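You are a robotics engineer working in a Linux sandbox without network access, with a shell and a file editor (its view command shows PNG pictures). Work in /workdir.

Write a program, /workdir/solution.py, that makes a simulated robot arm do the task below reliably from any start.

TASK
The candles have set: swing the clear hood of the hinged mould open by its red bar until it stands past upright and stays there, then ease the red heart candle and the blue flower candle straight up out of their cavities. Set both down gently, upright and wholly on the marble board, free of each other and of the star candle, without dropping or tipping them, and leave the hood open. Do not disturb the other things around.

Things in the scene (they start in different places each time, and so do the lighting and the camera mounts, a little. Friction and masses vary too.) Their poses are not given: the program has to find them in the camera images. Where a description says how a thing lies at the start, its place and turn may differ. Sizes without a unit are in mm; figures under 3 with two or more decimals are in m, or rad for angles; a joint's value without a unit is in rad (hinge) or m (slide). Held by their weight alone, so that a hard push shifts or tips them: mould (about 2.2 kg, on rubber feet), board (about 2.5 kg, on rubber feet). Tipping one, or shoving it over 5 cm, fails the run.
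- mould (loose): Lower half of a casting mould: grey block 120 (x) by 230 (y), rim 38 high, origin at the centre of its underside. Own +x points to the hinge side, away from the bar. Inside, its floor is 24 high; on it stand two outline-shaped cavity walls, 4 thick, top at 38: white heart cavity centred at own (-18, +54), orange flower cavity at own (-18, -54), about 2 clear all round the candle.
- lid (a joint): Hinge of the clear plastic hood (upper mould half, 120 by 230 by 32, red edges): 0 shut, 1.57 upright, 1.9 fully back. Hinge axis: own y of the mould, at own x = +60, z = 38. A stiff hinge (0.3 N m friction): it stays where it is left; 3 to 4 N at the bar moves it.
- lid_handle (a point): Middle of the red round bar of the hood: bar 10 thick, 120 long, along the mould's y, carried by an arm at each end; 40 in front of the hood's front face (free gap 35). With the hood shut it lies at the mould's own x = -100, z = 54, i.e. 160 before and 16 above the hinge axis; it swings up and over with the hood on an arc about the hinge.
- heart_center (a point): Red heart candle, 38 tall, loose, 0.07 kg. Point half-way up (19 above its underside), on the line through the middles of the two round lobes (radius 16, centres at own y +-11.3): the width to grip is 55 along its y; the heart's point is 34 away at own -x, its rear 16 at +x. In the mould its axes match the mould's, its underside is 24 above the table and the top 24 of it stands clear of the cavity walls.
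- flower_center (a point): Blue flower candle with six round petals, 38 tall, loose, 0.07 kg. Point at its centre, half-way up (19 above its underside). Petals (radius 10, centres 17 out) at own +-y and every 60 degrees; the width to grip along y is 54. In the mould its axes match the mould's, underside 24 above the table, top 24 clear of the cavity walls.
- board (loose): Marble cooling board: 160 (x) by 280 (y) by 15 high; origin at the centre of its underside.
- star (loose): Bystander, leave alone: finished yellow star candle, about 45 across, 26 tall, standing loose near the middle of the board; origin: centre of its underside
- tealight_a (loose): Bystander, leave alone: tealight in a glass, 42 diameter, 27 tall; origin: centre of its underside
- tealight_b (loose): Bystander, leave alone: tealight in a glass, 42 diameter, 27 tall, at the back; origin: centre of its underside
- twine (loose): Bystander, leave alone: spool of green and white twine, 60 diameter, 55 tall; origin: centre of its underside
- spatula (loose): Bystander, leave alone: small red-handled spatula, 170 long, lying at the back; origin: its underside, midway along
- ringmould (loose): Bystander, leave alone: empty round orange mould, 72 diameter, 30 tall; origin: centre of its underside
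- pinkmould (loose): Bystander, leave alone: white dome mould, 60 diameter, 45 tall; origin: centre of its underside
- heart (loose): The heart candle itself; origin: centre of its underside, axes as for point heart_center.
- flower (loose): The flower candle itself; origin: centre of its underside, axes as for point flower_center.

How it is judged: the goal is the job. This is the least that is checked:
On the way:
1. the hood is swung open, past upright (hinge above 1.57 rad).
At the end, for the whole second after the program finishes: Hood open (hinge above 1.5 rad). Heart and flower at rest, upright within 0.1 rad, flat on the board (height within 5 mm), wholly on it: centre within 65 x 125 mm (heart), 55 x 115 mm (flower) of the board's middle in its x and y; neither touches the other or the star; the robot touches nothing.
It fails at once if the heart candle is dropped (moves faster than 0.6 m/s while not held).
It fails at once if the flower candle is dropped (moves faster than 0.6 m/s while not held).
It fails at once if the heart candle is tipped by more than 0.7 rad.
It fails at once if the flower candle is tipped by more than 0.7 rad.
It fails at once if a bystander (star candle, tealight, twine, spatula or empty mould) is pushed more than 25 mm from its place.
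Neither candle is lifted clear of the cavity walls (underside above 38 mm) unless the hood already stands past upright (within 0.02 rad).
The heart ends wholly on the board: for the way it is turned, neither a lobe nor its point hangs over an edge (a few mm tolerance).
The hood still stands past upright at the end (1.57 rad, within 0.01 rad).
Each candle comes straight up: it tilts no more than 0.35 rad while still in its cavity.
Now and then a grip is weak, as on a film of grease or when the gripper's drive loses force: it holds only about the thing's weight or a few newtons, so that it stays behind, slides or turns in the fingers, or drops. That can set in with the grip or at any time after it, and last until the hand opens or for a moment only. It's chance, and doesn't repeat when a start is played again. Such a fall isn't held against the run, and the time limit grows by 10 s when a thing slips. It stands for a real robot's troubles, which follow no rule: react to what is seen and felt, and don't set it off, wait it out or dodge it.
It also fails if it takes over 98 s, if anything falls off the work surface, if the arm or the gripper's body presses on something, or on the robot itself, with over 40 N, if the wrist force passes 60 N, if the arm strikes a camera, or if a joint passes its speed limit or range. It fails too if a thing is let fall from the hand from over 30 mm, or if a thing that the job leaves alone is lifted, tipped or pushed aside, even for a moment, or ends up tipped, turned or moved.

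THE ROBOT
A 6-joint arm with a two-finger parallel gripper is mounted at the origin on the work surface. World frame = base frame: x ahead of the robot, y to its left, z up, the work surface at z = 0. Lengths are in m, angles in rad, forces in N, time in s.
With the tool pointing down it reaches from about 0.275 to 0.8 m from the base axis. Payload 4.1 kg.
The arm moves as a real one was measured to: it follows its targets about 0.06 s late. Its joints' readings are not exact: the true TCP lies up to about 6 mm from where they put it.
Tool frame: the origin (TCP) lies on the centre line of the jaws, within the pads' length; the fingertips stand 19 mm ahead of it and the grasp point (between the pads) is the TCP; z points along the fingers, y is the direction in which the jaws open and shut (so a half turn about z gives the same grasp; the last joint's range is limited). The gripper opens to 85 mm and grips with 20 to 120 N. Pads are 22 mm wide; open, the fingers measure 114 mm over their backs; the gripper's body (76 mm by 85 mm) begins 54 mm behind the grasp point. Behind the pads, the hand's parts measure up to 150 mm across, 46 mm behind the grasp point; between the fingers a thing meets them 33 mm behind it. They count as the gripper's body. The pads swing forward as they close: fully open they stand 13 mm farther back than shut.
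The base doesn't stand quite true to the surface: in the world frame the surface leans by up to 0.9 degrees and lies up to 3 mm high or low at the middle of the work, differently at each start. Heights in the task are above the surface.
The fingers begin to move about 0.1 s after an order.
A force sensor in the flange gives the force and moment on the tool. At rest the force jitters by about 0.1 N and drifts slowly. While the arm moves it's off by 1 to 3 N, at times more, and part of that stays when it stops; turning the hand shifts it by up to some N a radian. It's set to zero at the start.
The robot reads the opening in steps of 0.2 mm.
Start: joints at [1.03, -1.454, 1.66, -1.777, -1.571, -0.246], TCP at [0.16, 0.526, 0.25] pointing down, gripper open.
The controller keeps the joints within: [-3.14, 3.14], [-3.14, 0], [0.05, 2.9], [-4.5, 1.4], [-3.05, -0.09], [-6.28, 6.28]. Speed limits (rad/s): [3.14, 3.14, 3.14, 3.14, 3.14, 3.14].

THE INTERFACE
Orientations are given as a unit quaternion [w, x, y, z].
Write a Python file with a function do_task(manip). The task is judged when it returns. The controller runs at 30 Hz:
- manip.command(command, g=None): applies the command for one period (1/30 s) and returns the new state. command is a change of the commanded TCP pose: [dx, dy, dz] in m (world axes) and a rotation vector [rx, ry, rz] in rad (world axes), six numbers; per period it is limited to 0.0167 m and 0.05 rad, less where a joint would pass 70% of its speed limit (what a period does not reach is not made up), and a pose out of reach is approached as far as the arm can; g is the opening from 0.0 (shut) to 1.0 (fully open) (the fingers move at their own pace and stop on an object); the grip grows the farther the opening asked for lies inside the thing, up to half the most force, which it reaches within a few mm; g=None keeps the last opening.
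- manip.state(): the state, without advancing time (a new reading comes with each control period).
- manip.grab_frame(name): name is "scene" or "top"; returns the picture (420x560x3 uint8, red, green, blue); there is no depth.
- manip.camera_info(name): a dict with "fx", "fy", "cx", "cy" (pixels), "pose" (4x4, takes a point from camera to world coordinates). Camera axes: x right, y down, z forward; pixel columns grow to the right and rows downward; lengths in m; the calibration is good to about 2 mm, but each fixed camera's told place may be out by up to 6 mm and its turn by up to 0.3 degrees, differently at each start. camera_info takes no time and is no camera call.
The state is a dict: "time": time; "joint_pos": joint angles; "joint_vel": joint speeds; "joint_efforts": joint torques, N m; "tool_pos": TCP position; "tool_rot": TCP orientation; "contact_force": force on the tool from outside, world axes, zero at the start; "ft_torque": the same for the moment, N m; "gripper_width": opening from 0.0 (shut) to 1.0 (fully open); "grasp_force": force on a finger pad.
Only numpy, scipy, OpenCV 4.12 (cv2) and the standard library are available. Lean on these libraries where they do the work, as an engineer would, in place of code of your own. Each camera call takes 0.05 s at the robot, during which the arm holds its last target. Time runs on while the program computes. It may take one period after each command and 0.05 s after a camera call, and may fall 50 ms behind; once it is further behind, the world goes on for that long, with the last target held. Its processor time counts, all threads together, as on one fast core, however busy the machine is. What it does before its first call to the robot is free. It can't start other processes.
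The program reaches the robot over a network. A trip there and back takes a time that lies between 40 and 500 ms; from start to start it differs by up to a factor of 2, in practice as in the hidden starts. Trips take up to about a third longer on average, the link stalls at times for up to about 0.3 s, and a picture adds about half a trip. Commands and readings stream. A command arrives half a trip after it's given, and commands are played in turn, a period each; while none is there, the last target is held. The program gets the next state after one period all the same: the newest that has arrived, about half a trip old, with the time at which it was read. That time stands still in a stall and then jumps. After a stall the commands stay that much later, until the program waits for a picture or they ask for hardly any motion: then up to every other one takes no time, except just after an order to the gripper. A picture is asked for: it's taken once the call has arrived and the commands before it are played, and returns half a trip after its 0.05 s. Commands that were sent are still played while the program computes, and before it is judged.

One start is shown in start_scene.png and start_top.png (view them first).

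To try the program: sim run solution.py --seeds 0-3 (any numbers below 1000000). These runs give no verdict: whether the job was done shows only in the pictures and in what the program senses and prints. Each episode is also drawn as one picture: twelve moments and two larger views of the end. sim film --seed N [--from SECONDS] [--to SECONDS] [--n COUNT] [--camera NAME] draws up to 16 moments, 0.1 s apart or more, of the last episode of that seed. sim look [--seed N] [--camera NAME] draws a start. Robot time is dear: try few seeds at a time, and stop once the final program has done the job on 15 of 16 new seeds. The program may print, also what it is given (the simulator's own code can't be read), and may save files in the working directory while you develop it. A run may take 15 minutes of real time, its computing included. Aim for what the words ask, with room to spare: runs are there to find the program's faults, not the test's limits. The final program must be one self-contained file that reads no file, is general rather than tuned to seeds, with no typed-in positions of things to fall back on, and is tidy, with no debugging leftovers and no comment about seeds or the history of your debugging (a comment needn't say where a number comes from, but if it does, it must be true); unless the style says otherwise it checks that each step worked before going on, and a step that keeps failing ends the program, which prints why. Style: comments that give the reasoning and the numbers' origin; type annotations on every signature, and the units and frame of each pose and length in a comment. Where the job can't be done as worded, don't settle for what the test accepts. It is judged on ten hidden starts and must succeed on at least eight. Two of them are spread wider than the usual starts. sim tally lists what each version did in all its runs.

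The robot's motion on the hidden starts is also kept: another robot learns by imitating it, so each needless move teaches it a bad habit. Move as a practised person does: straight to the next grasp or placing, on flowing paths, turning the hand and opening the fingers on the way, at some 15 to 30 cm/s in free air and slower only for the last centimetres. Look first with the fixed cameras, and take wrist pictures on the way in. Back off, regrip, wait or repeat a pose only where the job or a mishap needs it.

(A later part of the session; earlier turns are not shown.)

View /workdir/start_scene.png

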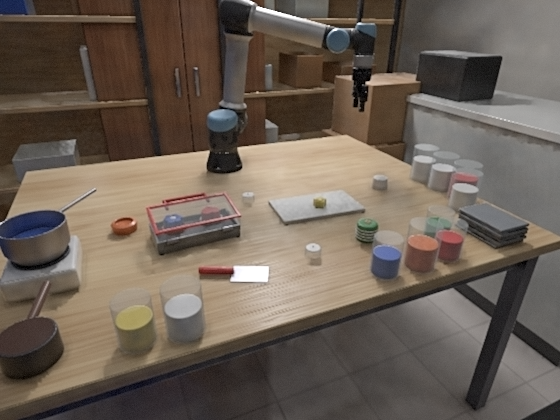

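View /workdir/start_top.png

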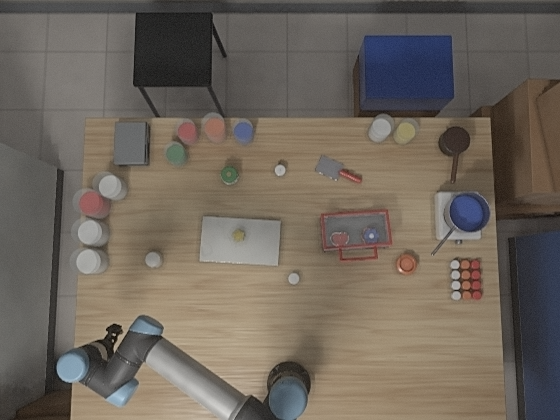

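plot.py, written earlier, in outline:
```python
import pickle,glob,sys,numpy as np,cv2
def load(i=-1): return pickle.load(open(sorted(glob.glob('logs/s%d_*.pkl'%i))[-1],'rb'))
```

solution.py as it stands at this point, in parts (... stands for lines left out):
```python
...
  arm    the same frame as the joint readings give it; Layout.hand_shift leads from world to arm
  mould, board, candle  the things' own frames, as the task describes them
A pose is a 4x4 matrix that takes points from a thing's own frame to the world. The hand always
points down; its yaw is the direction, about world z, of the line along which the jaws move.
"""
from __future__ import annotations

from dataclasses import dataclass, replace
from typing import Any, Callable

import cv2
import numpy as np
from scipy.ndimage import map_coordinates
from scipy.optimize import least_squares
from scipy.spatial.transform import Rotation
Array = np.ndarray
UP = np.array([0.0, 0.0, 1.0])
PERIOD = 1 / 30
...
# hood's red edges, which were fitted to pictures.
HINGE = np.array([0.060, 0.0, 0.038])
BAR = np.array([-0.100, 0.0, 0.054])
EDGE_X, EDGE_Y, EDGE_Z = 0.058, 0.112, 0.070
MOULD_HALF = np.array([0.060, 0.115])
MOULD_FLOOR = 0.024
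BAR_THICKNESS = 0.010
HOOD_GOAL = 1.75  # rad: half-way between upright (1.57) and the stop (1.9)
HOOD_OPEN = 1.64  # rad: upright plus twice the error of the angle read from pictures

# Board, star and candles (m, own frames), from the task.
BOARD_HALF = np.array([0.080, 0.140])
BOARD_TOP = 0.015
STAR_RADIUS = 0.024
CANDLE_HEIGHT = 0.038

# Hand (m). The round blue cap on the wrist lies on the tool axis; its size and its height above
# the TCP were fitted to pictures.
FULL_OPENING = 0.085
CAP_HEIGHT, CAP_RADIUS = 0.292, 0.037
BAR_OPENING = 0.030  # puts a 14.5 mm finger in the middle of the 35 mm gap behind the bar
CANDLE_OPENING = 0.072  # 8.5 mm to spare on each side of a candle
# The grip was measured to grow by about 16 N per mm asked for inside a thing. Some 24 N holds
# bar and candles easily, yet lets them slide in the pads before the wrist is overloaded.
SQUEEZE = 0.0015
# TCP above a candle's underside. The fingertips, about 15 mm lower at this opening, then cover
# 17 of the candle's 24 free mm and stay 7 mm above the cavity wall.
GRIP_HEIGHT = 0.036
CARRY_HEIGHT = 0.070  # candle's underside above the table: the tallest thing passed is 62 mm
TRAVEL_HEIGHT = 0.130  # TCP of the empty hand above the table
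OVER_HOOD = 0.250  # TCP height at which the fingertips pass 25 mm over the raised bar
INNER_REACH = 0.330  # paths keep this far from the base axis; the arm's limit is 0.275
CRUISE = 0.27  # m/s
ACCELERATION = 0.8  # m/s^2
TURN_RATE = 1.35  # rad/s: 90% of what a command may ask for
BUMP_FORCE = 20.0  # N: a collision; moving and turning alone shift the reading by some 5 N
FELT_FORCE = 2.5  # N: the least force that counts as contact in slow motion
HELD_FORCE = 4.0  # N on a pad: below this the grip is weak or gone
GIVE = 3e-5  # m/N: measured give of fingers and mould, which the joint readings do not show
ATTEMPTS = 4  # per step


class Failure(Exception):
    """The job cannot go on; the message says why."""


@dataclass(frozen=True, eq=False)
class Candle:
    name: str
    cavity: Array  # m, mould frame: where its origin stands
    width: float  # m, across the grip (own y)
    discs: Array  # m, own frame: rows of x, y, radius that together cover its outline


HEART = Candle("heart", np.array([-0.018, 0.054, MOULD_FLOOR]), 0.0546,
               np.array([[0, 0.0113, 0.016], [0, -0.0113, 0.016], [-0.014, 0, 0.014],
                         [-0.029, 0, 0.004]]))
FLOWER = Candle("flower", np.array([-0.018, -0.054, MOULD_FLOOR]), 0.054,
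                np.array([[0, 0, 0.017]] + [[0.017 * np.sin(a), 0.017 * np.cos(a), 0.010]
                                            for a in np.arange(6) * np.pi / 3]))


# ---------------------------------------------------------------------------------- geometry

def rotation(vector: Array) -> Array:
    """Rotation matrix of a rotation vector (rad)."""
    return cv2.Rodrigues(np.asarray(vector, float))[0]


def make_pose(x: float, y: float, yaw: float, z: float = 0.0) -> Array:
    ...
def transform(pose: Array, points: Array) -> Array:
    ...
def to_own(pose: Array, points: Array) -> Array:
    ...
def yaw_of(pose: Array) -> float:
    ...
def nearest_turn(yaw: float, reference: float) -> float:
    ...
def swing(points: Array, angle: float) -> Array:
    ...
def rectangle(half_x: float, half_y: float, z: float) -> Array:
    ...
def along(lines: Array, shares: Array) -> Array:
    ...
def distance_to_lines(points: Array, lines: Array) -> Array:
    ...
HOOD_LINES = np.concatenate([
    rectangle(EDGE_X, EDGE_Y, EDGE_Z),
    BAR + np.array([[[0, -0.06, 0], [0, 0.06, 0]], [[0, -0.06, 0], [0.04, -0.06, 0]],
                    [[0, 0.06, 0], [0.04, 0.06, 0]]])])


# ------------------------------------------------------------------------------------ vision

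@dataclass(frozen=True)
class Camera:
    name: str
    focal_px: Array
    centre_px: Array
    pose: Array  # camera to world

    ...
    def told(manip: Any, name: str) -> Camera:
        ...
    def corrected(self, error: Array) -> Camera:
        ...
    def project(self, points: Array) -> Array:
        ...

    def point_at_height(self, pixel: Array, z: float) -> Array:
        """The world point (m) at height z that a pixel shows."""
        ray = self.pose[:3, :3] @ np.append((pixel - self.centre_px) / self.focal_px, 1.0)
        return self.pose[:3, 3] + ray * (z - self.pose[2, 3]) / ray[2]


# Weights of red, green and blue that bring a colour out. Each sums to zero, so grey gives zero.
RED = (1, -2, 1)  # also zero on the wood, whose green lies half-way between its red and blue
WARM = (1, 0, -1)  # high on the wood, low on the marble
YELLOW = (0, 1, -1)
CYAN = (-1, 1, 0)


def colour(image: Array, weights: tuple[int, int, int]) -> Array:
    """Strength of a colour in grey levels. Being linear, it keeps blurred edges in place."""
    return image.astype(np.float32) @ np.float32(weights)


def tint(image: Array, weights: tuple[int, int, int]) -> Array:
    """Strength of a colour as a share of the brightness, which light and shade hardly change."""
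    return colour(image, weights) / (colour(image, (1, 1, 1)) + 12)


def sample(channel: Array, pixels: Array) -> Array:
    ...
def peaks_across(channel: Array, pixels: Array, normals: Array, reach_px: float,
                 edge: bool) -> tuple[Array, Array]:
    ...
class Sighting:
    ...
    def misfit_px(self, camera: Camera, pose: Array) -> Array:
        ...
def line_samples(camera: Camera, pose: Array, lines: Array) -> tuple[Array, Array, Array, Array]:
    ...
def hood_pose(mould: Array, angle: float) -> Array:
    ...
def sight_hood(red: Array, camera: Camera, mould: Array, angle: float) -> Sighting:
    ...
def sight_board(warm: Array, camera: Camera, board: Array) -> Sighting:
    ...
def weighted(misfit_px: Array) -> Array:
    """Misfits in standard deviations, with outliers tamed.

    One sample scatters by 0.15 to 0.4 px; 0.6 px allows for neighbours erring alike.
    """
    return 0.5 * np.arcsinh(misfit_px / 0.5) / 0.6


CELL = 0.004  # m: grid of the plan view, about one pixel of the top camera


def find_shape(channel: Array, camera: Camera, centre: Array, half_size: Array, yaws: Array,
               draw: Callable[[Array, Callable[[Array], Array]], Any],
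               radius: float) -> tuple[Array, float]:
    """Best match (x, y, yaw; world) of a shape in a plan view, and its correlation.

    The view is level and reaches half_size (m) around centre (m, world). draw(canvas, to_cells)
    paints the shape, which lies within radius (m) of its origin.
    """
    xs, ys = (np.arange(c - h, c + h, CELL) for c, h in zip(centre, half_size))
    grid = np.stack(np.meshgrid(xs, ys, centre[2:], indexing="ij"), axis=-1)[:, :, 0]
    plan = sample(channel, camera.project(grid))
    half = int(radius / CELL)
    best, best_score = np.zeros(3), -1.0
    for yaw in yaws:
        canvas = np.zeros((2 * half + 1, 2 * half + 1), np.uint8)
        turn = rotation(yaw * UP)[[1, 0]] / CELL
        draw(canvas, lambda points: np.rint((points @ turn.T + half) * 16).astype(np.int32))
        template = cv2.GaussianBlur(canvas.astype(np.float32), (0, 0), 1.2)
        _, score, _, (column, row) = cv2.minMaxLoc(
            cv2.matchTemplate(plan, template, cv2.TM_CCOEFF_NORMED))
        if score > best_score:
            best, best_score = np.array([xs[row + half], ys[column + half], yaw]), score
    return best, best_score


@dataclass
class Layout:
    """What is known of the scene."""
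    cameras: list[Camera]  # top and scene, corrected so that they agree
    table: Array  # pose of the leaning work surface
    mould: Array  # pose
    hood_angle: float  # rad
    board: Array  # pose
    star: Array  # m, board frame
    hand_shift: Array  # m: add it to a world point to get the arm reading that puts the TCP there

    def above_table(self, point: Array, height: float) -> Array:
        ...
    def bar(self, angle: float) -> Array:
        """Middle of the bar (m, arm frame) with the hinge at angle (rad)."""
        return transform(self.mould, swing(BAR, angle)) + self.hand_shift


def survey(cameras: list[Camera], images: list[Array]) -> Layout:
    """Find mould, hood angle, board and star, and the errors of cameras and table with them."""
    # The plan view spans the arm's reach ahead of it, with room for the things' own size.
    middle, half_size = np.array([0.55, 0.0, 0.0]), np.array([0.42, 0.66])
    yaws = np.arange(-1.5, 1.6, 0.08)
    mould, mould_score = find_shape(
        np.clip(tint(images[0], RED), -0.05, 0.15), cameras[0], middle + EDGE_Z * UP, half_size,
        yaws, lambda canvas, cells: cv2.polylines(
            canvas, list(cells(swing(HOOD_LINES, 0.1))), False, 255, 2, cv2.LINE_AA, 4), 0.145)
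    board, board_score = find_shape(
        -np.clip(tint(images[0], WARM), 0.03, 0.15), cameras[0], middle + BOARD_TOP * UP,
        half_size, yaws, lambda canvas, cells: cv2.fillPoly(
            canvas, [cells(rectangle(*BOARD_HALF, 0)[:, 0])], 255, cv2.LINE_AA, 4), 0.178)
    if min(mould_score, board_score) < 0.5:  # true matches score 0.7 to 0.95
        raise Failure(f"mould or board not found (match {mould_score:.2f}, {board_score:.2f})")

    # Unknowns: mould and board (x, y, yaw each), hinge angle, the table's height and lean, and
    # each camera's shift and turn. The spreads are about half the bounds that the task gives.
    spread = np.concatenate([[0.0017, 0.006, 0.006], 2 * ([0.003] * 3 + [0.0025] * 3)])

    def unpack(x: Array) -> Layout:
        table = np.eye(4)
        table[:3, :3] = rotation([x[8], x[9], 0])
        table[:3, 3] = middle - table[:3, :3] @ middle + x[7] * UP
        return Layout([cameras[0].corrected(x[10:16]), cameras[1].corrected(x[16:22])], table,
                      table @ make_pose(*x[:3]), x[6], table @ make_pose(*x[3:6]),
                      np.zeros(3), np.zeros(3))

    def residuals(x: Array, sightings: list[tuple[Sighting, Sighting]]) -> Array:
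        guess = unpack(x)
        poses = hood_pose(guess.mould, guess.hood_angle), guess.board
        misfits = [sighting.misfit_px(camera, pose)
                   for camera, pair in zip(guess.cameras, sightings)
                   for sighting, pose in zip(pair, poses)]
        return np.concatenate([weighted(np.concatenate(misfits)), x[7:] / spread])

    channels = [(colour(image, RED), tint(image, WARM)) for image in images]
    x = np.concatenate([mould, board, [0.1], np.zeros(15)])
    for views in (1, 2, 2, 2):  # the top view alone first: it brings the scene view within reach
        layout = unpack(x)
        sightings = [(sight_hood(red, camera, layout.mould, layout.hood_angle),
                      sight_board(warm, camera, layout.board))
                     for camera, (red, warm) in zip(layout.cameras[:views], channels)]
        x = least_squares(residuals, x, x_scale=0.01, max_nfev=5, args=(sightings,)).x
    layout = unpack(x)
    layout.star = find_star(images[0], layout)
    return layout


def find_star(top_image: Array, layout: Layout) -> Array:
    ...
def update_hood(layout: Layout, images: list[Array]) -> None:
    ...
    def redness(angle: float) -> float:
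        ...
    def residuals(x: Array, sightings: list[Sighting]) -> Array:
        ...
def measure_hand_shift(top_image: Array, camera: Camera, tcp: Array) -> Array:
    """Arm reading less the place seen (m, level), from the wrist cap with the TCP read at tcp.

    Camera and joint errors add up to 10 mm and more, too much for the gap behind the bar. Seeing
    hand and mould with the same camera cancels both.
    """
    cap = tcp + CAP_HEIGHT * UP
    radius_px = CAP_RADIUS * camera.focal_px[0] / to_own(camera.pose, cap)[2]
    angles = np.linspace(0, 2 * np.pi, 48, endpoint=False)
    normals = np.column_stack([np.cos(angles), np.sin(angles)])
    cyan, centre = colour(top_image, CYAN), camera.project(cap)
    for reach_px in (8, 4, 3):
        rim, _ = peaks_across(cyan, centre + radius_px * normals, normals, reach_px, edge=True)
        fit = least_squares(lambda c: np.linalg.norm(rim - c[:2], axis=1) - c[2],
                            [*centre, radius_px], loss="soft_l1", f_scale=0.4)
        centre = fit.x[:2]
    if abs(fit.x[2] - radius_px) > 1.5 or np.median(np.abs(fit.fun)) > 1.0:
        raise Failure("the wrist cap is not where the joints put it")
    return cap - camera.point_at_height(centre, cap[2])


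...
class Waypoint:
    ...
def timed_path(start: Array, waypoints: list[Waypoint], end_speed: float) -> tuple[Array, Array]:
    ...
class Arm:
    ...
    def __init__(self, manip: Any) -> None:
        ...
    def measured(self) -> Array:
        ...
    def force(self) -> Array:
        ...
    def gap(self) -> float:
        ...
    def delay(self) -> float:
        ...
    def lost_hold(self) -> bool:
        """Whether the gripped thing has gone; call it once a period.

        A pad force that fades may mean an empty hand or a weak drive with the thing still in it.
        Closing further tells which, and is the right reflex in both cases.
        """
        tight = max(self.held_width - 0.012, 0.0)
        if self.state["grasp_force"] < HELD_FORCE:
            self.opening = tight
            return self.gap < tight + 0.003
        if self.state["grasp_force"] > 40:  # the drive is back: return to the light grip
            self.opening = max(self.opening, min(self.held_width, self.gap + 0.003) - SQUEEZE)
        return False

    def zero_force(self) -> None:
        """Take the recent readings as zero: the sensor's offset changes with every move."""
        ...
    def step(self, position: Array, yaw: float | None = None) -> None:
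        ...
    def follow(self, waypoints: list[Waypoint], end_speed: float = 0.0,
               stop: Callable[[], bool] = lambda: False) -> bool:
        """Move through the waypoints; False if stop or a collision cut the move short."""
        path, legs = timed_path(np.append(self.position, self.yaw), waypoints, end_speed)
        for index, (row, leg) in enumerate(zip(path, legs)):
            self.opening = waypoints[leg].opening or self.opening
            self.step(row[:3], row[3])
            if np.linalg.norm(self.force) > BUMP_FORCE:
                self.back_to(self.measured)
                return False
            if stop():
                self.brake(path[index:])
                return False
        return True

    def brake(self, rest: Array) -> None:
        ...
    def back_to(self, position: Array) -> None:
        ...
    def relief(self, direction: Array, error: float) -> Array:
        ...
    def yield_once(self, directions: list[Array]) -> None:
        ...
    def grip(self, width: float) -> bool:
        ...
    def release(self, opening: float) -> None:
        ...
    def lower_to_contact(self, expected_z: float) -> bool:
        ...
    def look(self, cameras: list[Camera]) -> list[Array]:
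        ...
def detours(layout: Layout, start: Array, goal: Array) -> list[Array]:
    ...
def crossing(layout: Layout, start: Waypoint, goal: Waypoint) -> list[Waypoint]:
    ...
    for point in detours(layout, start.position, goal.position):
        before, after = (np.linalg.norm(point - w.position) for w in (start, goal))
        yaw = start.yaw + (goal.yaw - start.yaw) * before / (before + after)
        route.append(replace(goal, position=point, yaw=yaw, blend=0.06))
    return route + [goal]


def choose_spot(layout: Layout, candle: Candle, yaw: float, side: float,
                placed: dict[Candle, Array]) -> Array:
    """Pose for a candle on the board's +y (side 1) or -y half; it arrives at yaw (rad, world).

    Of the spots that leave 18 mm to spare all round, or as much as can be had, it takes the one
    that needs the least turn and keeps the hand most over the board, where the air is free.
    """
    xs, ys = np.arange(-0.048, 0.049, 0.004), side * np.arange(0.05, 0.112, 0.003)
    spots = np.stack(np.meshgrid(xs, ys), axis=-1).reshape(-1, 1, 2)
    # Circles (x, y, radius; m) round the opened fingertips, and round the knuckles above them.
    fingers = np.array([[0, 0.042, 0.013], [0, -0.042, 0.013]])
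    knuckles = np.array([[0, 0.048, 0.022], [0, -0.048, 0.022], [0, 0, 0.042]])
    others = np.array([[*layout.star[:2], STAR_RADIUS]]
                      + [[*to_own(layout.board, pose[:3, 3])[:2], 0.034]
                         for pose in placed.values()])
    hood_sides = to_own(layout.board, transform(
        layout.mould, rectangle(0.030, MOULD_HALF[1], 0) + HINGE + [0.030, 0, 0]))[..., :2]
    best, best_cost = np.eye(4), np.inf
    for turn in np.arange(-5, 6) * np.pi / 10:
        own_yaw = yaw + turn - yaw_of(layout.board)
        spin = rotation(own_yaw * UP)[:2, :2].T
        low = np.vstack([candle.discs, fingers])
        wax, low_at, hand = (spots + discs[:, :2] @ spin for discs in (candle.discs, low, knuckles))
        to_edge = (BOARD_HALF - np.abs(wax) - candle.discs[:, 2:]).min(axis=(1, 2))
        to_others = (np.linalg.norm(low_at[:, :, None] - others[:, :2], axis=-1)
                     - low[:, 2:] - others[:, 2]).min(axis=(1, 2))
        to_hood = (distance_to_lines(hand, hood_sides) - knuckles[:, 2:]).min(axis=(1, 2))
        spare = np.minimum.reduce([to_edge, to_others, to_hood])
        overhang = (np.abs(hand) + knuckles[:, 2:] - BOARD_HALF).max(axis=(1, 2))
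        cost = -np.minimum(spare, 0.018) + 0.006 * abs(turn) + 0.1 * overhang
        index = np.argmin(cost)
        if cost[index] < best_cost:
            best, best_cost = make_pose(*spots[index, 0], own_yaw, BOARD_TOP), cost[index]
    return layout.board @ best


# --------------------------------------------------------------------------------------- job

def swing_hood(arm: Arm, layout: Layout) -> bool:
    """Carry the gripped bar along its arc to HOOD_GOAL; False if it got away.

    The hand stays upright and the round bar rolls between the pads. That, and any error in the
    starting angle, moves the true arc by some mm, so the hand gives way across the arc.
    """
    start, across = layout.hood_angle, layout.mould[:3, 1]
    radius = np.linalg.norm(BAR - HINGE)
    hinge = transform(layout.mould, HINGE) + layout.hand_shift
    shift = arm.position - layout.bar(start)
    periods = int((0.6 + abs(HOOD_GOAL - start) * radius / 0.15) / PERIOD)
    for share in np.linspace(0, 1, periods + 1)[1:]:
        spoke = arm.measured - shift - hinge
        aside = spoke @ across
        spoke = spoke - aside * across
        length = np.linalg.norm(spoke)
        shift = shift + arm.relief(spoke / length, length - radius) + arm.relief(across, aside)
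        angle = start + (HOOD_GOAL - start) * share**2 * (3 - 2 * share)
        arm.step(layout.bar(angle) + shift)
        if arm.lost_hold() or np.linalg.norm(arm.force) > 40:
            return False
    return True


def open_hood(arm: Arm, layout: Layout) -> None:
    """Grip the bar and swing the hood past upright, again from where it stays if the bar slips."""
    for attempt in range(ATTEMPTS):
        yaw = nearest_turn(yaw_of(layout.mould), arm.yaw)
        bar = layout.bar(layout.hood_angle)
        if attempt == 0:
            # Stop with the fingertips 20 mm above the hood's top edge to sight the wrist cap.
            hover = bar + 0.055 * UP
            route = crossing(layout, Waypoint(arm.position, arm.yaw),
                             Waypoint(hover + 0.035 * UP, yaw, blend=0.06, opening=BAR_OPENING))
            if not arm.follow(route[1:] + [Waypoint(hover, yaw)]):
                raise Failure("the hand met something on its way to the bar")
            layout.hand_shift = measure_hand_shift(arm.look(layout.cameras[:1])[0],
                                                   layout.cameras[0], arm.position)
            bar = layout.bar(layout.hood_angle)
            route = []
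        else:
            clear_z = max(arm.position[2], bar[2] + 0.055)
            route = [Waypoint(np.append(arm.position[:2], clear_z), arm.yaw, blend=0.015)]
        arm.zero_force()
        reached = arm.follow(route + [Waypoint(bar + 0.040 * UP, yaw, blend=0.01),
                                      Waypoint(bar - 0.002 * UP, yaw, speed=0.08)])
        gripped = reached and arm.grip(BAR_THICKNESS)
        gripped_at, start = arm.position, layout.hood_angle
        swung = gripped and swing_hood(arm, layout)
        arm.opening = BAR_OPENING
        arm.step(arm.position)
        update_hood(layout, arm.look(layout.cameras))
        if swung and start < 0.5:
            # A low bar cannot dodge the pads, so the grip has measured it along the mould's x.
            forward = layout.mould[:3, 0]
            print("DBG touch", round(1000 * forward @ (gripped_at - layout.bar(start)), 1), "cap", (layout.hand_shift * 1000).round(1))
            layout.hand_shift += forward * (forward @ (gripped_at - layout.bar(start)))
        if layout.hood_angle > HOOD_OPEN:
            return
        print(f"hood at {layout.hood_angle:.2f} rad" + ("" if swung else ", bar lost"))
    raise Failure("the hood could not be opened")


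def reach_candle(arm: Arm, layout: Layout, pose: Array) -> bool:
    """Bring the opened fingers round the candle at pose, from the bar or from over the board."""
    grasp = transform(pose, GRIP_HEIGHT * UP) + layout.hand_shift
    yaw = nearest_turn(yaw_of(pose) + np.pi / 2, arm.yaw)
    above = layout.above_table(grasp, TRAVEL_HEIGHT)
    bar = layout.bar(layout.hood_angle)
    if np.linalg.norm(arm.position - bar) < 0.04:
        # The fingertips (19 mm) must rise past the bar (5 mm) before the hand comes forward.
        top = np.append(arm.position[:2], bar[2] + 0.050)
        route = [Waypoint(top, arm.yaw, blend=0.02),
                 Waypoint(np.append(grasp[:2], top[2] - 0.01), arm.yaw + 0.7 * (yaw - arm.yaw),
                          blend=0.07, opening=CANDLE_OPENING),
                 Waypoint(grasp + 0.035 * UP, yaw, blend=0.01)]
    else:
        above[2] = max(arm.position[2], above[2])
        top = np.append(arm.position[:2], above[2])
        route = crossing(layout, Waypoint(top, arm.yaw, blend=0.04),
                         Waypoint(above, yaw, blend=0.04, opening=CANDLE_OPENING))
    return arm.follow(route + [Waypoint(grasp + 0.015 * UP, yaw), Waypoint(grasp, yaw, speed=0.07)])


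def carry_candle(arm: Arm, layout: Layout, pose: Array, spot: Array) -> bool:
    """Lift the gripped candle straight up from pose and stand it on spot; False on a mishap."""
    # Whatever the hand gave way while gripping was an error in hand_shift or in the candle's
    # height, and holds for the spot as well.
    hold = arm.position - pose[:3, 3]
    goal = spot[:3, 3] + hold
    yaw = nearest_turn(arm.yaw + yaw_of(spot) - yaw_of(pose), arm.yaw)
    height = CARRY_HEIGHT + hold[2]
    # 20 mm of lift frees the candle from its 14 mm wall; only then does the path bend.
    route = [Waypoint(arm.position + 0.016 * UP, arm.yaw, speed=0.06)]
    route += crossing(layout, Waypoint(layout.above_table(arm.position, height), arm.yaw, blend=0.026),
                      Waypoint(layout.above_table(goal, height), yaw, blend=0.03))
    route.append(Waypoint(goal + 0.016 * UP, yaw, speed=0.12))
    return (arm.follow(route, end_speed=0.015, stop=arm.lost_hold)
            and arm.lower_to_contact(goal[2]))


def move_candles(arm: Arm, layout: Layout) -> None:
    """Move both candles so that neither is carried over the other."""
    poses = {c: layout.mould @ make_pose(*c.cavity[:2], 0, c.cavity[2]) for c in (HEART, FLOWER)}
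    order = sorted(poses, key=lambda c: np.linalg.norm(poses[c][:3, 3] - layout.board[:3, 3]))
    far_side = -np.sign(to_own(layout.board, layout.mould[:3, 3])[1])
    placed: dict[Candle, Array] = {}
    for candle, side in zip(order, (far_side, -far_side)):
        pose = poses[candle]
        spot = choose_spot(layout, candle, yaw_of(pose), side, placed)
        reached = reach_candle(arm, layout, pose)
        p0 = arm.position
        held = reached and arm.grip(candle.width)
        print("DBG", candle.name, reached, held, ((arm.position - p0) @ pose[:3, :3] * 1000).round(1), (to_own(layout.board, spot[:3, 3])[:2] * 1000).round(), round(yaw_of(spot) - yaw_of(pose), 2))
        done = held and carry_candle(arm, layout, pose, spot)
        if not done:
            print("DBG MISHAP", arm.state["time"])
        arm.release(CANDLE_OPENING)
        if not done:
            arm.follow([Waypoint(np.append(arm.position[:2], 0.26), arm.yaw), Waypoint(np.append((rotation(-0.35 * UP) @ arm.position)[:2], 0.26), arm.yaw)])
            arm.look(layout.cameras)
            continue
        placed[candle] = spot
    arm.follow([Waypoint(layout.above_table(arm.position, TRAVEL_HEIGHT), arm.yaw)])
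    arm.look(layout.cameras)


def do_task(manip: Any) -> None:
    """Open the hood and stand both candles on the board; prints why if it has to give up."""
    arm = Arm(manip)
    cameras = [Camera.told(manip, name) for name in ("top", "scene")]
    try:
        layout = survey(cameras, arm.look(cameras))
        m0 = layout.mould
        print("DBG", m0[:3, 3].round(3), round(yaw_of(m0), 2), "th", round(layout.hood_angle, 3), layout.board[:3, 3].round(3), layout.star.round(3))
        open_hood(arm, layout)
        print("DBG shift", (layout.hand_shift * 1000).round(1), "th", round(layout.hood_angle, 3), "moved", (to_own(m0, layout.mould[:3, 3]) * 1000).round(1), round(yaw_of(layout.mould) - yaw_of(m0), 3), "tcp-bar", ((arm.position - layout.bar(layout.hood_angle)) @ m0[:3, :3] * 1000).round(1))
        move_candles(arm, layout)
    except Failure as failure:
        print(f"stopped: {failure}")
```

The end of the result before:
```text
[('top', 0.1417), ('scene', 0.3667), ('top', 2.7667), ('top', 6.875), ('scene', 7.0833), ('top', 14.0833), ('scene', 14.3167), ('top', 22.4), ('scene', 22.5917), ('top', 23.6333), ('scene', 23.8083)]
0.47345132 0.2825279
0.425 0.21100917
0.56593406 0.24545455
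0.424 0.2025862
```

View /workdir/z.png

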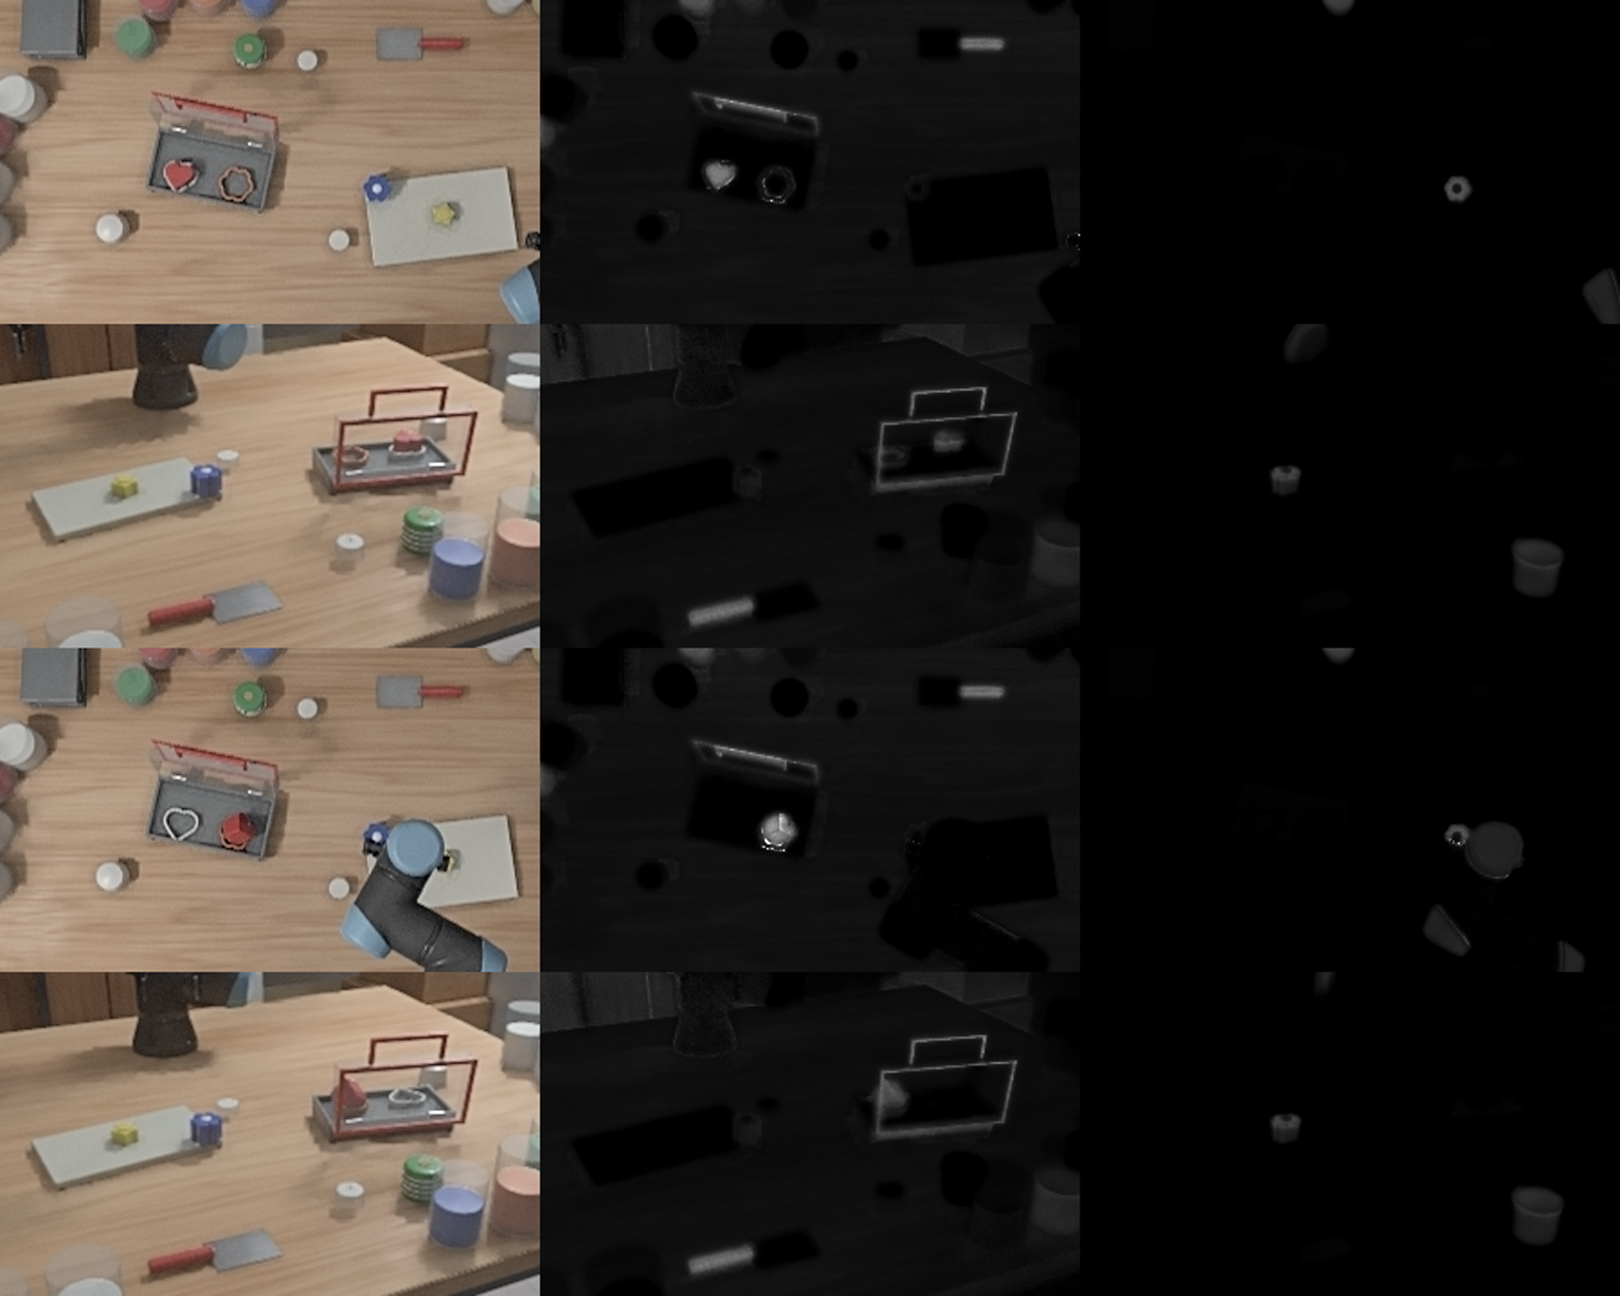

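```bash
cd /workdir; python3 - <<'E'
s=open('solution.py').read()
def rep(a,b):
    global s
    assert s.count(a)==1,(a,s.count(a)); s=s.replace(a,b)
def between(a,b,new):
    global s
    i=s.index(a); j=s.index(b,i) if b else len(s); s=s[:i]+new+s[j:]

between("@dataclass(frozen=True, eq=False)","# ---------------------------------------------------------------------------------- geometry",'''# Weights of red, green and blue that bring a colour out. Each sums to zero, so grey gives zero.
Weights = tuple[int, int, int]
RED = (1, -2, 1)  # also zero on the wood, whose green lies half-way between its red and blue
WARM = (1, 0, -1)  # high on the wood, low on the marble
YELLOW = (0, 1, -1)
CYAN = (-1, 1, 0)


@dataclass(frozen=True, eq=False)
class Candle:
    name: str
    cavity: Array  # m, mould frame: where its origin stands
    width: float  # m, across the grip (own y)
    discs: Array  # m, own frame: rows of x, y, radius that together make its outline
    eye: float  # m: radius of the white spot in the middle of its top
    symmetry: int  # how many times in a full turn it looks the same
    hue: Weights
    least_tint: float  # about half of what the wax shows in pictures


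HEART = Candle("heart", np.array([-0.018, 0.054, MOULD_FLOOR]), 0.0546,
               np.array([[0, 0.0113, 0.016], [0, -0.0113, 0.016], [-0.014, 0, 0.014],
                         [-0.022, 0, 0.0085], [-0.029, 0, 0.004]]), 0.0, 1, (2, -3, 1), 0.28)
FLOWER = Candle("flower", np.array([-0.018, -0.054, MOULD_FLOOR]), 0.054,
                np.array([[0, 0, 0.017]] + [[0.017 * np.sin(a), 0.017 * np.cos(a), 0.010]
                                            for a in np.arange(6) * np.pi / 3]),
                0.008, 6, (-1, -1, 2), 0.15)


''')
between("# Weights of red, green and blue that bring a colour out. Each sums to zero, so grey gives zero.\nRED","def colour","")
s=s.replace("weights: tuple[int, int, int]","weights: Weights")
rep("CAP_HEIGHT, CAP_RADIUS = 0.292, 0.037\n","CAP_HEIGHT, CAP_RADIUS = 0.292, 0.037\nCAP_INSET = 0.002  # it shows this much nearer the base than gripping the bar finds the axis\n")
rep("HOOD_GOAL =","BAR_ROLL = 0.004  # m/rad: the bar rolls toward the fingertips, at a little under its radius\nHOOD_GOAL =")

between("CELL = 0.004","@dataclass\nclass Layout",'''def find_shape(channel: Array, camera: Camera, centre: Array, half_size: Array, cell: float,
               yaws: Array, draw: Callable[[Array, Callable[[Array], Array]], Any],
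               radius: float) -> tuple[Array, float]:
    """Best match (x, y, yaw; world) of a shape in a plan view, and its correlation.

    The view is level, has cells of the given size (m) and reaches half_size (m) around centre
    (m, world). draw(canvas, to_cells) paints the shape, which lies within radius (m) of its
    origin; to_cells turns its own points into 16ths of a cell, as OpenCV's shift of 4 takes them.
    """
    xs, ys = (np.arange(c - h, c + h, cell) for c, h in zip(centre, half_size))
    grid = np.stack(np.meshgrid(xs, ys, centre[2:], indexing="ij"), axis=-1)[:, :, 0]
    plan = sample(channel, camera.project(grid))
    half = int(radius / cell)
    best, best_score = np.zeros(3), -1.0
    for yaw in yaws:
        canvas = np.zeros((2 * half + 1, 2 * half + 1), np.uint8)
        turn = rotation(yaw * UP)[[1, 0]] / cell
        draw(canvas, lambda points: np.rint((points @ turn.T + half) * 16).astype(np.int32))
        template = cv2.GaussianBlur(canvas.astype(np.float32), (0, 0), COLOUR_BLUR / cell)
        _, score, _, (column, row) = cv2.minMaxLoc(
            cv2.matchTemplate(plan, template, cv2.TM_CCOEFF_NORMED))
        if score > best_score:
            best, best_score = np.array([xs[row + half], ys[column + half], yaw]), score
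    return best, best_score


''')
rep("ATTEMPTS = 4  # per step\n","ATTEMPTS = 4  # per step\nCOLOUR_BLUR = 0.004  # m on the table: the top camera smears colour over a little more than 1 px\n")
rep("        yaws, lambda canvas, cells: cv2.polylines(","        0.004, yaws, lambda canvas, cells: cv2.polylines(")
rep("        half_size, yaws, lambda","        half_size, 0.004, yaws, lambda")
rep("    hand_shift: Array  # m: add it to a world point to get the arm reading that puts the TCP there\n",
"    hand_shift: Array  # m: add it to a world point to get the arm reading that puts the TCP there\n    candles: dict[Candle, Array] = field(default_factory=dict)  # poses, once the hood is open\n")
rep("import dataclass, replace","import dataclass, field, replace")
rep('''+ self.hand_shift


def survey''','''+ self.hand_shift

    def neighbours(self, candle: Candle) -> Array:
        """Circles (x, y, radius; m, board frame) round the star and the other candle."""
        return np.array([[*self.star[:2], STAR_RADIUS]]
                        + [[*to_own(self.board, pose[:3, 3])[:2], 0.034]
                           for other, pose in self.candles.items() if other is not candle])

    def support(self, point: Array) -> float:
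        """Height (m) above the table of what is under a world point: mould, board or table."""
        for pose, half, height in ((self.mould, MOULD_HALF, MOULD_FLOOR),
                                   (self.board, BOARD_HALF, BOARD_TOP)):
            if np.all(np.abs(to_own(pose, point)[:2]) < half):
                return height
        return 0.0


def survey''')
rep("    return cap - camera.point_at_height(centre, cap[2])\n",'''    seen = camera.point_at_height(centre, cap[2])
    seen[:2] *= 1 + CAP_INSET / np.linalg.norm(seen[:2])
    return cap - seen


def find_candle(top_image: Array, layout: Layout, candle: Candle, near: Array) -> Array:
    """Pose of a candle that stands upright within 0.25 m of near (m, world)."""
    camera, cell = layout.cameras[0], 0.002
    wax = tint(top_image, candle.hue)
    # Closing fills the flower's eye; opening then removes the hood's lines and the spatula.
    mask = (wax > candle.least_tint).astype(np.uint8)
    for operation in (cv2.MORPH_CLOSE, cv2.MORPH_OPEN):
        mask = cv2.morphologyEx(mask, operation, cv2.getStructuringElement(cv2.MORPH_ELLIPSE, (7, 7)))

    def draw(canvas: Array, cells: Callable[[Array], Array]) -> None:
        for (x, y, radius), shade in [(d, 255) for d in candle.discs] + [((0, 0, candle.eye), 0)]:
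            if radius > 0:
                cv2.circle(canvas, cells(np.array([x, y, 0])), round(16 * radius / cell), shade,
                           cv2.FILLED, cv2.LINE_8, 4)

    best, best_score = np.eye(4), 0.0
    for pixel in cv2.connectedComponentsWithStats(mask)[3][1:]:
        blob = camera.point_at_height(pixel, CANDLE_HEIGHT)
        if np.linalg.norm((blob - near)[:2]) > 0.25:
            continue
        floor = layout.above_table(blob, layout.support(blob))[2]
        middle = camera.point_at_height(pixel, floor + 0.65 * CANDLE_HEIGHT)  # top and one side
        (x, y, yaw), score = find_shape(
            np.clip(colour(top_image, candle.hue), 0, None), camera, middle, np.full(2, 0.058),
            cell, np.arange(0, 2 * np.pi / candle.symmetry, 0.08), draw, 0.042)
        if score > best_score:
            best, best_score = make_pose(x, y, yaw, floor), score
    print("DBG find", candle.name, round(best_score, 3), best[:3, 3].round(3), round(yaw_of(best), 2))
    if best_score < 0.85:
        raise Failure(f"the {candle.name} is not to be seen standing upright")
    return best


def seen_in_place(images: list[Array], layout: Layout, candle: Candle) -> bool:
    """Whether either camera sees the candle's colour over most of where it should stand."""
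    points = [[x, y, z] for x, y, _ in candle.discs for z in np.linspace(0.008, 0.030, 4)]
    world = transform(layout.candles[candle], points)
    # The scene camera may look through the hood, which halves the tint.
    return any(np.mean(sample(tint(image, candle.hue), camera.project(world))
                       > 0.5 * candle.least_tint) > 0.6
               for image, camera in zip(images, layout.cameras))
''')

between("def choose_spot","# --------------------------------------------------------------------------------------- job",'''# Circles (x, y, radius; m, candle frame) round the opened fingertips, and round the knuckles and
# the gripper's body above them.
FINGERS = np.array([[0, 0.042, 0.013], [0, -0.042, 0.013]])
KNUCKLES = np.array([[0, 0.048, 0.022], [0, -0.048, 0.022], [0, 0, 0.042]])


def circles_at(circles: Array, spots: Array, yaw: float) -> Array:
    """Circles (spot, circle, 3; m) turned by yaw (rad) and moved to each spot (spot, 2; m)."""
    centres = spots[:, None] + circles[:, :2] @ rotation(yaw * UP)[:2, :2].T
    return np.dstack([centres, np.broadcast_to(circles[:, 2], centres.shape[:2])])


def room_on_board(circles: Array) -> Array:
    """For each spot, how far (m) its circles (board frame) stay inside the board's edges."""
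    return (BOARD_HALF - np.abs(circles[..., :2]) - circles[..., 2:]).min(axis=(1, 2))


def room_beside(circles: Array, others: Array) -> Array:
    """For each spot, the least gap (m) between its circles and other circles."""
    apart = np.linalg.norm(circles[:, :, None, :2] - others[:, :2], axis=-1)
    return (apart - circles[..., 2:] - others[:, 2]).min(axis=(1, 2))


def room_to_mould(circles: Array, layout: Layout, lines: Array) -> Array:
    """For each spot, the least gap (m) from its circles (board frame) to lines (mould frame)."""
    lines = to_own(layout.board, transform(layout.mould, lines))[..., :2]
    return (distance_to_lines(circles[..., :2], lines) - circles[..., 2:]).min(axis=(1, 2))


def hood_footprint() -> Array:
    """Sides (m, mould frame) of the strip behind the hinge that the open hood stands over."""
    return rectangle(0.030, MOULD_HALF[1], 0) + HINGE + [0.030, 0, 0]


def choose_spot(layout: Layout, candle: Candle, side: float) -> Array:
    """Pose for a candle on the board, if possible on its +y (side 1) or -y (side -1) half.

    Of the spots that leave 18 mm to spare all round, or as much as can be had, it takes the one
    that needs the least turn and keeps the hand most over the board, where the air is free.
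    """
    xs, ys = np.arange(-0.048, 0.049, 0.004), np.arange(0.05, 0.112, 0.003)
    spots = np.stack(np.meshgrid(xs, np.append(ys, -ys)), axis=-1).reshape(-1, 2)
    best, best_cost = np.eye(4), np.inf
    for turn in np.arange(-5, 6) * np.pi / 10:
        yaw = yaw_of(layout.candles[candle]) + turn - yaw_of(layout.board)
        wax, fingers, hand = (circles_at(c, spots, yaw) for c in (candle.discs, FINGERS, KNUCKLES))
        spare = np.minimum.reduce([
            room_on_board(wax), room_beside(np.hstack([wax, fingers]), layout.neighbours(candle)),
            room_to_mould(hand, layout, hood_footprint())])
        cost = (-np.minimum(spare, 0.018) + 0.006 * abs(turn) - 0.1 * room_on_board(hand)
                + 0.015 * (spots[:, 1] * side < 0))
        index = np.argmin(cost)
        if cost[index] < best_cost:
            best, best_cost = make_pose(*spots[index], yaw, BOARD_TOP), cost[index]
    return layout.board @ best


def stands_well(layout: Layout, candle: Candle) -> bool:
    """Whether a candle is wholly on the board and free, with more to spare than vision errs."""
    pose = layout.candles[candle]
    wax = circles_at(candle.discs, to_own(layout.board, pose[:3, 3])[None, :2],
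                     yaw_of(pose) - yaw_of(layout.board))
    return min(room_on_board(wax)[0], room_beside(wax, layout.neighbours(candle))[0]) > 0.005


def best_grasp(layout: Layout, candle: Candle, hand_yaw: float) -> Array:
    """The pose of a fallen candle, turned by its symmetry to where the fingers have most room."""
    pose = layout.candles[candle]
    spot = to_own(layout.board, pose[:3, 3])[None, :2]
    options = []
    for turn in np.arange(candle.symmetry) * 2 * np.pi / candle.symmetry:
        yaw = yaw_of(pose) + turn
        fingers, hand = (circles_at(c, spot, yaw - yaw_of(layout.board)) for c in (FINGERS, KNUCKLES))
        spare = min(room_beside(fingers, layout.neighbours(candle))[0],
                    room_to_mould(hand, layout, hood_footprint())[0], 0.010)
        if layout.support(pose[:3, 3]) < MOULD_FLOOR:  # the fingertips go lower than the rim
            spare = min(spare, room_to_mould(fingers, layout, rectangle(*MOULD_HALF, 0))[0])
        wrist_turn = abs(nearest_turn(yaw + np.pi / 2, hand_yaw) - hand_yaw)
        options.append((spare - 0.001 * wrist_turn, turn))
    spare, turn = max(options)
    if spare < -0.004:  # the circles are about this much wider than the fingers
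        raise Failure(f"there is no room for the fingers round the {candle.name}")
    return pose @ make_pose(0, 0, turn)


''')
rep('''    The hand stays upright and the round bar rolls between the pads. That, and any error in the
    starting angle, moves the true arc by some mm, so the hand gives way across the arc.''','''    The hand stays upright and the round bar rolls between the pads. Uneven rolling and any error
    in the starting angle move the true arc by some mm, so the hand gives way across the arc.''')
rep('''        angle = start + (HOOD_GOAL - start) * share**2 * (3 - 2 * share)
''','''        turned = start + (HOOD_GOAL - start) * share**2 * (3 - 2 * share) - angle
        angle += turned
        shift += BAR_ROLL * turned * UP
''')
rep("    start, across = layout.hood_angle, layout.mould[:3, 1]\n","    start = angle = layout.hood_angle\n    across = layout.mould[:3, 1]\n")
between("def open_hood","",'''def open_hood(arm: Arm, layout: Layout) -> None:
    """Grip the bar and swing the hood past upright, again from where it stays if the bar slips."""
    # Halt over the bar, the fingertips 20 mm above the hood's top edge, to sight the wrist cap.
    yaw = nearest_turn(yaw_of(layout.mould), arm.yaw)
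    hover = layout.bar(layout.hood_angle) + 0.055 * UP
    route = crossing(layout, Waypoint(arm.position, arm.yaw),
                     Waypoint(hover + 0.035 * UP, yaw, blend=0.06, opening=BAR_OPENING))
    if not arm.follow(route[1:] + [Waypoint(hover, yaw)]):
        raise Failure("the hand met something on its way to the bar")
    top = layout.cameras[0]
    layout.hand_shift = measure_hand_shift(arm.look([top])[0], top, arm.position)

    for _ in range(ATTEMPTS):
        bar = layout.bar(layout.hood_angle)
        route = [Waypoint(bar + 0.040 * UP, yaw, blend=0.01),
                 Waypoint(bar - 0.003 * UP, yaw, speed=0.08)]  # deep, as the bar will roll down
        if arm.position[2] < bar[2] + 0.040:
            route.insert(0, Waypoint(np.append(arm.position[:2], bar[2] + 0.045), yaw, blend=0.01))
        arm.zero_force()
        if arm.follow(route) and arm.grip(BAR_THICKNESS):
            swing_hood(arm, layout)
        arm.opening = BAR_OPENING  # the fingers open while the pictures are taken
        arm.step(arm.position)
        update_hood(layout, arm.look(layout.cameras))
        if layout.hood_angle > HOOD_OPEN:
            return
        print(f"the hood stays at {layout.hood_angle:.2f} rad")
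    raise Failure("the hood could not be opened")


def reach_candle(arm: Arm, layout: Layout, pose: Array, from_bar: bool) -> bool:
    """Bring the opened fingers round the candle at pose; False if they meet something."""
    grasp = transform(pose, GRIP_HEIGHT * UP) + layout.hand_shift
    if from_bar:
        # Of the two equal quarter turns, the clockwise one takes the last joint toward mid-range.
        yaw = nearest_turn(yaw_of(pose) + np.pi / 2, arm.yaw - np.pi / 2)
        # The fingertips (19 mm) must rise past the bar (5 mm) before the hand comes forward.
        top = np.append(arm.position[:2], layout.bar(layout.hood_angle)[2] + 0.050)
        route = [Waypoint(top, arm.yaw, blend=0.02),
                 Waypoint(np.append(grasp[:2], top[2] - 0.01), arm.yaw + 0.7 * (yaw - arm.yaw),
                          blend=0.07, opening=CANDLE_OPENING),
                 Waypoint(grasp + 0.035 * UP, yaw, blend=0.01)]
    else:
        yaw = nearest_turn(yaw_of(pose) + np.pi / 2, arm.yaw)
        level = max(arm.position[2], layout.above_table(grasp, TRAVEL_HEIGHT)[2])
        route = crossing(layout, Waypoint(np.append(arm.position[:2], level), arm.yaw, blend=0.04),
                         Waypoint(np.append(grasp[:2], level), yaw, blend=0.04))
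    return arm.follow(route + [Waypoint(grasp + 0.015 * UP, yaw), Waypoint(grasp, yaw, speed=0.07)])


def carry_candle(arm: Arm, layout: Layout, pose: Array, spot: Array) -> bool:
    """Lift the gripped candle straight up from pose and stand it on spot; False on a mishap.

    It returns only when the candle is down or gone, so the hand may then always be opened.
    """
    # What the hand gave way in gripping was mostly an error of hand_shift, and holds at the spot.
    hold = arm.position - pose[:3, 3]
    goal = spot[:3, 3] + hold
    yaw = nearest_turn(arm.yaw + yaw_of(spot) - yaw_of(pose), arm.yaw)
    for extra in (0.0, 0.025):  # if the candle strikes something, go on higher
        height = CARRY_HEIGHT + hold[2] + extra
        # The path has strayed by the cavity's 2 mm only after 32 mm of lift. That frees the candle
        # from the 14 mm wall even if it has slid down to the very fingertips.
        route = [Waypoint(arm.position + 0.016 * UP, arm.yaw, speed=0.06)]
        route += crossing(
            layout, Waypoint(layout.above_table(arm.position, height), arm.yaw, blend=0.026),
            Waypoint(layout.above_table(goal, height), yaw, blend=0.03))
        route.append(Waypoint(goal + 0.016 * UP, yaw, speed=0.12))
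        if arm.follow(route, end_speed=0.015, stop=arm.lost_hold):
            return arm.lower_to_contact(goal[2])
        if arm.lost_hold():
            return False
    raise Failure("the candle keeps striking something on its way")


def look_for_candle(arm: Arm, layout: Layout, candle: Candle, near: Array) -> None:
    """Take the open hand out of the top camera's way and find a candle near a point (m, world).

    Wrist and forearm lie on the clockwise side of the hand, so that is the way to swing.
    """
    top = np.append(arm.position[:2], OVER_HOOD)
    bearing = min(np.arctan2(top[1], top[0]), np.arctan2(near[1], near[0]))
    radius = np.linalg.norm(top[:2])
    aside = rotation((bearing - 0.16 / radius) * UP) @ [radius, 0, OVER_HOOD]
    if not arm.follow([Waypoint(top, arm.yaw, blend=0.04), Waypoint(aside, arm.yaw)]):
        raise Failure("the hand met something while making way for the camera")
    images = arm.look(layout.cameras)
    layout.candles[candle] = find_candle(images[0], layout, candle, near)


def move_candle(arm: Arm, layout: Layout, candle: Candle, side: float, from_bar: bool) -> None:
    """Stand a candle on the given side of the board, fetching it again if it gets away."""
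    for attempt in range(ATTEMPTS):
        pose, spot = layout.candles[candle], choose_spot(layout, candle, side)
        stood = (reach_candle(arm, layout, pose, from_bar and attempt == 0)
                 and arm.grip(candle.width) and carry_candle(arm, layout, pose, spot))
        arm.release(CANDLE_OPENING)
        if stood:
            layout.candles[candle] = spot
            return
        print(f"the {candle.name} was not felt to stand on its spot; looking for it")
        look_for_candle(arm, layout, candle, arm.position)
        if stands_well(layout, candle):
            return
        layout.candles[candle] = best_grasp(layout, candle, arm.yaw)
    raise Failure(f"the {candle.name} could not be brought to the board")


def check_result(arm: Arm, layout: Layout) -> None:
    """Lift the hand clear and confirm by sight that the hood is open and both candles stand."""
    clear = layout.above_table(arm.position, TRAVEL_HEIGHT)
    if arm.position[2] < clear[2]:
        arm.follow([Waypoint(clear, arm.yaw)])
    images = arm.look(layout.cameras)
    update_hood(layout, images)
    if layout.hood_angle < HOOD_OPEN:
        raise Failure(f"the hood has sunk back to {layout.hood_angle:.2f} rad")
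    for candle, pose in layout.candles.items():
        if not seen_in_place(images, layout, candle):
            look_for_candle(arm, layout, candle, pose[:3, 3])
        if not stands_well(layout, candle):
            raise Failure(f"the {candle.name} does not stand free on the board")


def do_task(manip: Any) -> None:
    """Open the hood and stand both candles on the board; prints why if it has to give up."""
    arm = Arm(manip)
    cameras = [Camera.told(manip, name) for name in ("top", "scene")]
    try:
        layout = survey(cameras, arm.look(cameras))
        m0 = layout.mould; print("DBG", m0[:3, 3].round(3), round(yaw_of(m0), 2), "th", round(layout.hood_angle, 3), layout.board[:3, 3].round(3))
        open_hood(arm, layout)
        print("DBG shift", (layout.hand_shift * 1000).round(1), "th", round(layout.hood_angle, 3), "moved", (to_own(m0, layout.mould[:3, 3]) * 1000).round(1), "tcp-bar", ((arm.position - layout.bar(layout.hood_angle)) @ m0[:3, :3] * 1000).round(1), "lag", (1000 * (arm.position - arm.measured)).round(1))
        layout.candles = {c: layout.mould @ make_pose(*c.cavity[:2], 0, c.cavity[2])
                          for c in (HEART, FLOWER)}
        # The candle nearer the board goes first, to the far half: neither passes over the other.
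        first, second = sorted(layout.candles, key=lambda c: np.linalg.norm(
            layout.candles[c][:3, 3] - layout.board[:3, 3]))
        near_side = np.sign(to_own(layout.board, layout.mould[:3, 3])[1])
        move_candle(arm, layout, first, -near_side, from_bar=True)
        move_candle(arm, layout, second, near_side, from_bar=False)
        check_result(arm, layout)
    except Failure as failure:
        print(f"stopped: {failure}")
    else:
        print(f"done: hood at {layout.hood_angle:.2f} rad, both candles on the board")
''')
rep('''def swing_hood(arm: Arm, layout: Layout) -> bool:
    """Carry the gripped bar along its arc to HOOD_GOAL; False if it got away.''','''def swing_hood(arm: Arm, layout: Layout) -> None:
    """Carry the gripped bar along its arc to HOOD_GOAL, or until it gets away or jams.''')
rep("> 40:\n            return False\n    return True\n","> 40:\n            return\n")
open('solution.py','w').write(s)
E
cat > t4.py <<'E'
from solution import *
from plot import load
import sys
class M:
    def __init__(s,d): s.d=d
    def camera_info(s,n): return s.d[n+'_info']
for sd in (0,1,2,3,4,6):
    rows,pics=load(sd); d={p[0]+'_info':p[3] for p in pics}; cams=[Camera.told(M(d),n) for n in('top','scene')]
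    L=survey(cams,[pics[0][2],pics[1][2]]); print(sd,yaw_of(L.mould),[transform(L.mould,c.cavity).round(3) for c in (HEART,FLOWER)])
    for p in pics[3:]:
        if p[0]=='top':
            for c in (HEART,FLOWER):
                try: find_candle(p[2],L,c,(L.mould[:3,3]+L.board[:3,3])/2 if sd==0 and c is FLOWER else L.board[:3,3] if p is pics[-2] and sd else L.mould[:3,3])
                except Failure as e: pass
E
python3 t4.py
```

```text
0 -0.2019261838861426 [array([0.53 , 0.309, 0.029]), array([0.508, 0.203, 0.028])]
DBG find heart 0.0 [0. 0. 0.] 0.0
DBG find flower 0.928 [0.515 0.203 0.028] 0.88
DBG find heart 0.986 [0.535 0.309 0.029] -0.2
DBG find flower 0.963 [ 0.503 -0.07   0.017] 0.96
DBG find heart 0.933 [0.517 0.198 0.028] -1.0
DBG find flower 0.552 [ 0.504 -0.069  0.017] 0.96
DBG find heart 0.931 [0.517 0.198 0.028] -1.0
DBG find flower 0.745 [ 0.501 -0.071  0.017] 0.96
1 0.19721910380316207 [array([ 0.589, -0.15 ,  0.022]), array([ 0.611, -0.256,  0.022])]
DBG find heart 0.986 [ 0.591 -0.151  0.022] 0.24
DBG find flower 0.676 [ 0.611 -0.258  0.022] 0.96
DBG find heart 0.986 [0.46  0.32  0.017] 0.24
DBG find flower 0.0 [0. 0. 0.] 0.0
2 -0.1487446678420079 [array([0.598, 0.213, 0.027]), array([0.582, 0.106, 0.026])]
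DBG find heart 0.972 [0.601 0.215 0.027] -0.28
DBG find flower 0.941 [0.587 0.106 0.026] 0.96
DBG find heart 0.0 [0. 0. 0.] 0.0
DBG find flower 0.619 [ 0.43  -0.318  0.011] 0.64
3 0.04810538260904788 [array([ 0.51 , -0.169,  0.023]), array([ 0.515, -0.277,  0.024])]
DBG find heart 0.985 [ 0.509 -0.17   0.023] 0.0
DBG find flower 0.641 [ 0.514 -0.279  0.023] 0.16
DBG find heart 0.985 [0.498 0.169 0.014] 0.08
DBG find flower 0.0 [0. 0. 0.] 0.0
4 -0.1698020000233706 [array([0.564, 0.327, 0.024]), array([0.545, 0.22 , 0.025])]
DBG find heart 0.851 [0.554 0.332 0.024] -0.52
DBG find flower 0.865 [0.548 0.221 0.025] 0.88
DBG find heart 0.753 [ 0.759 -0.25   0.002] -0.2
DBG find flower 0.796 [ 0.47  -0.286  0.017] 0.96
6 -0.3165222458996466 [array([0.654, 0.151, 0.025]), array([0.62 , 0.048, 0.025])]
DBG find heart 0.964 [0.654 0.152 0.025] -0.68
DBG find flower 0.78 [0.888 0.164 0.001] 0.32
DBG find heart 0.0 [0. 0. 0.] 0.0
DBG find flower 0.981 [ 0.671 -0.344  0.015] 0.72
```

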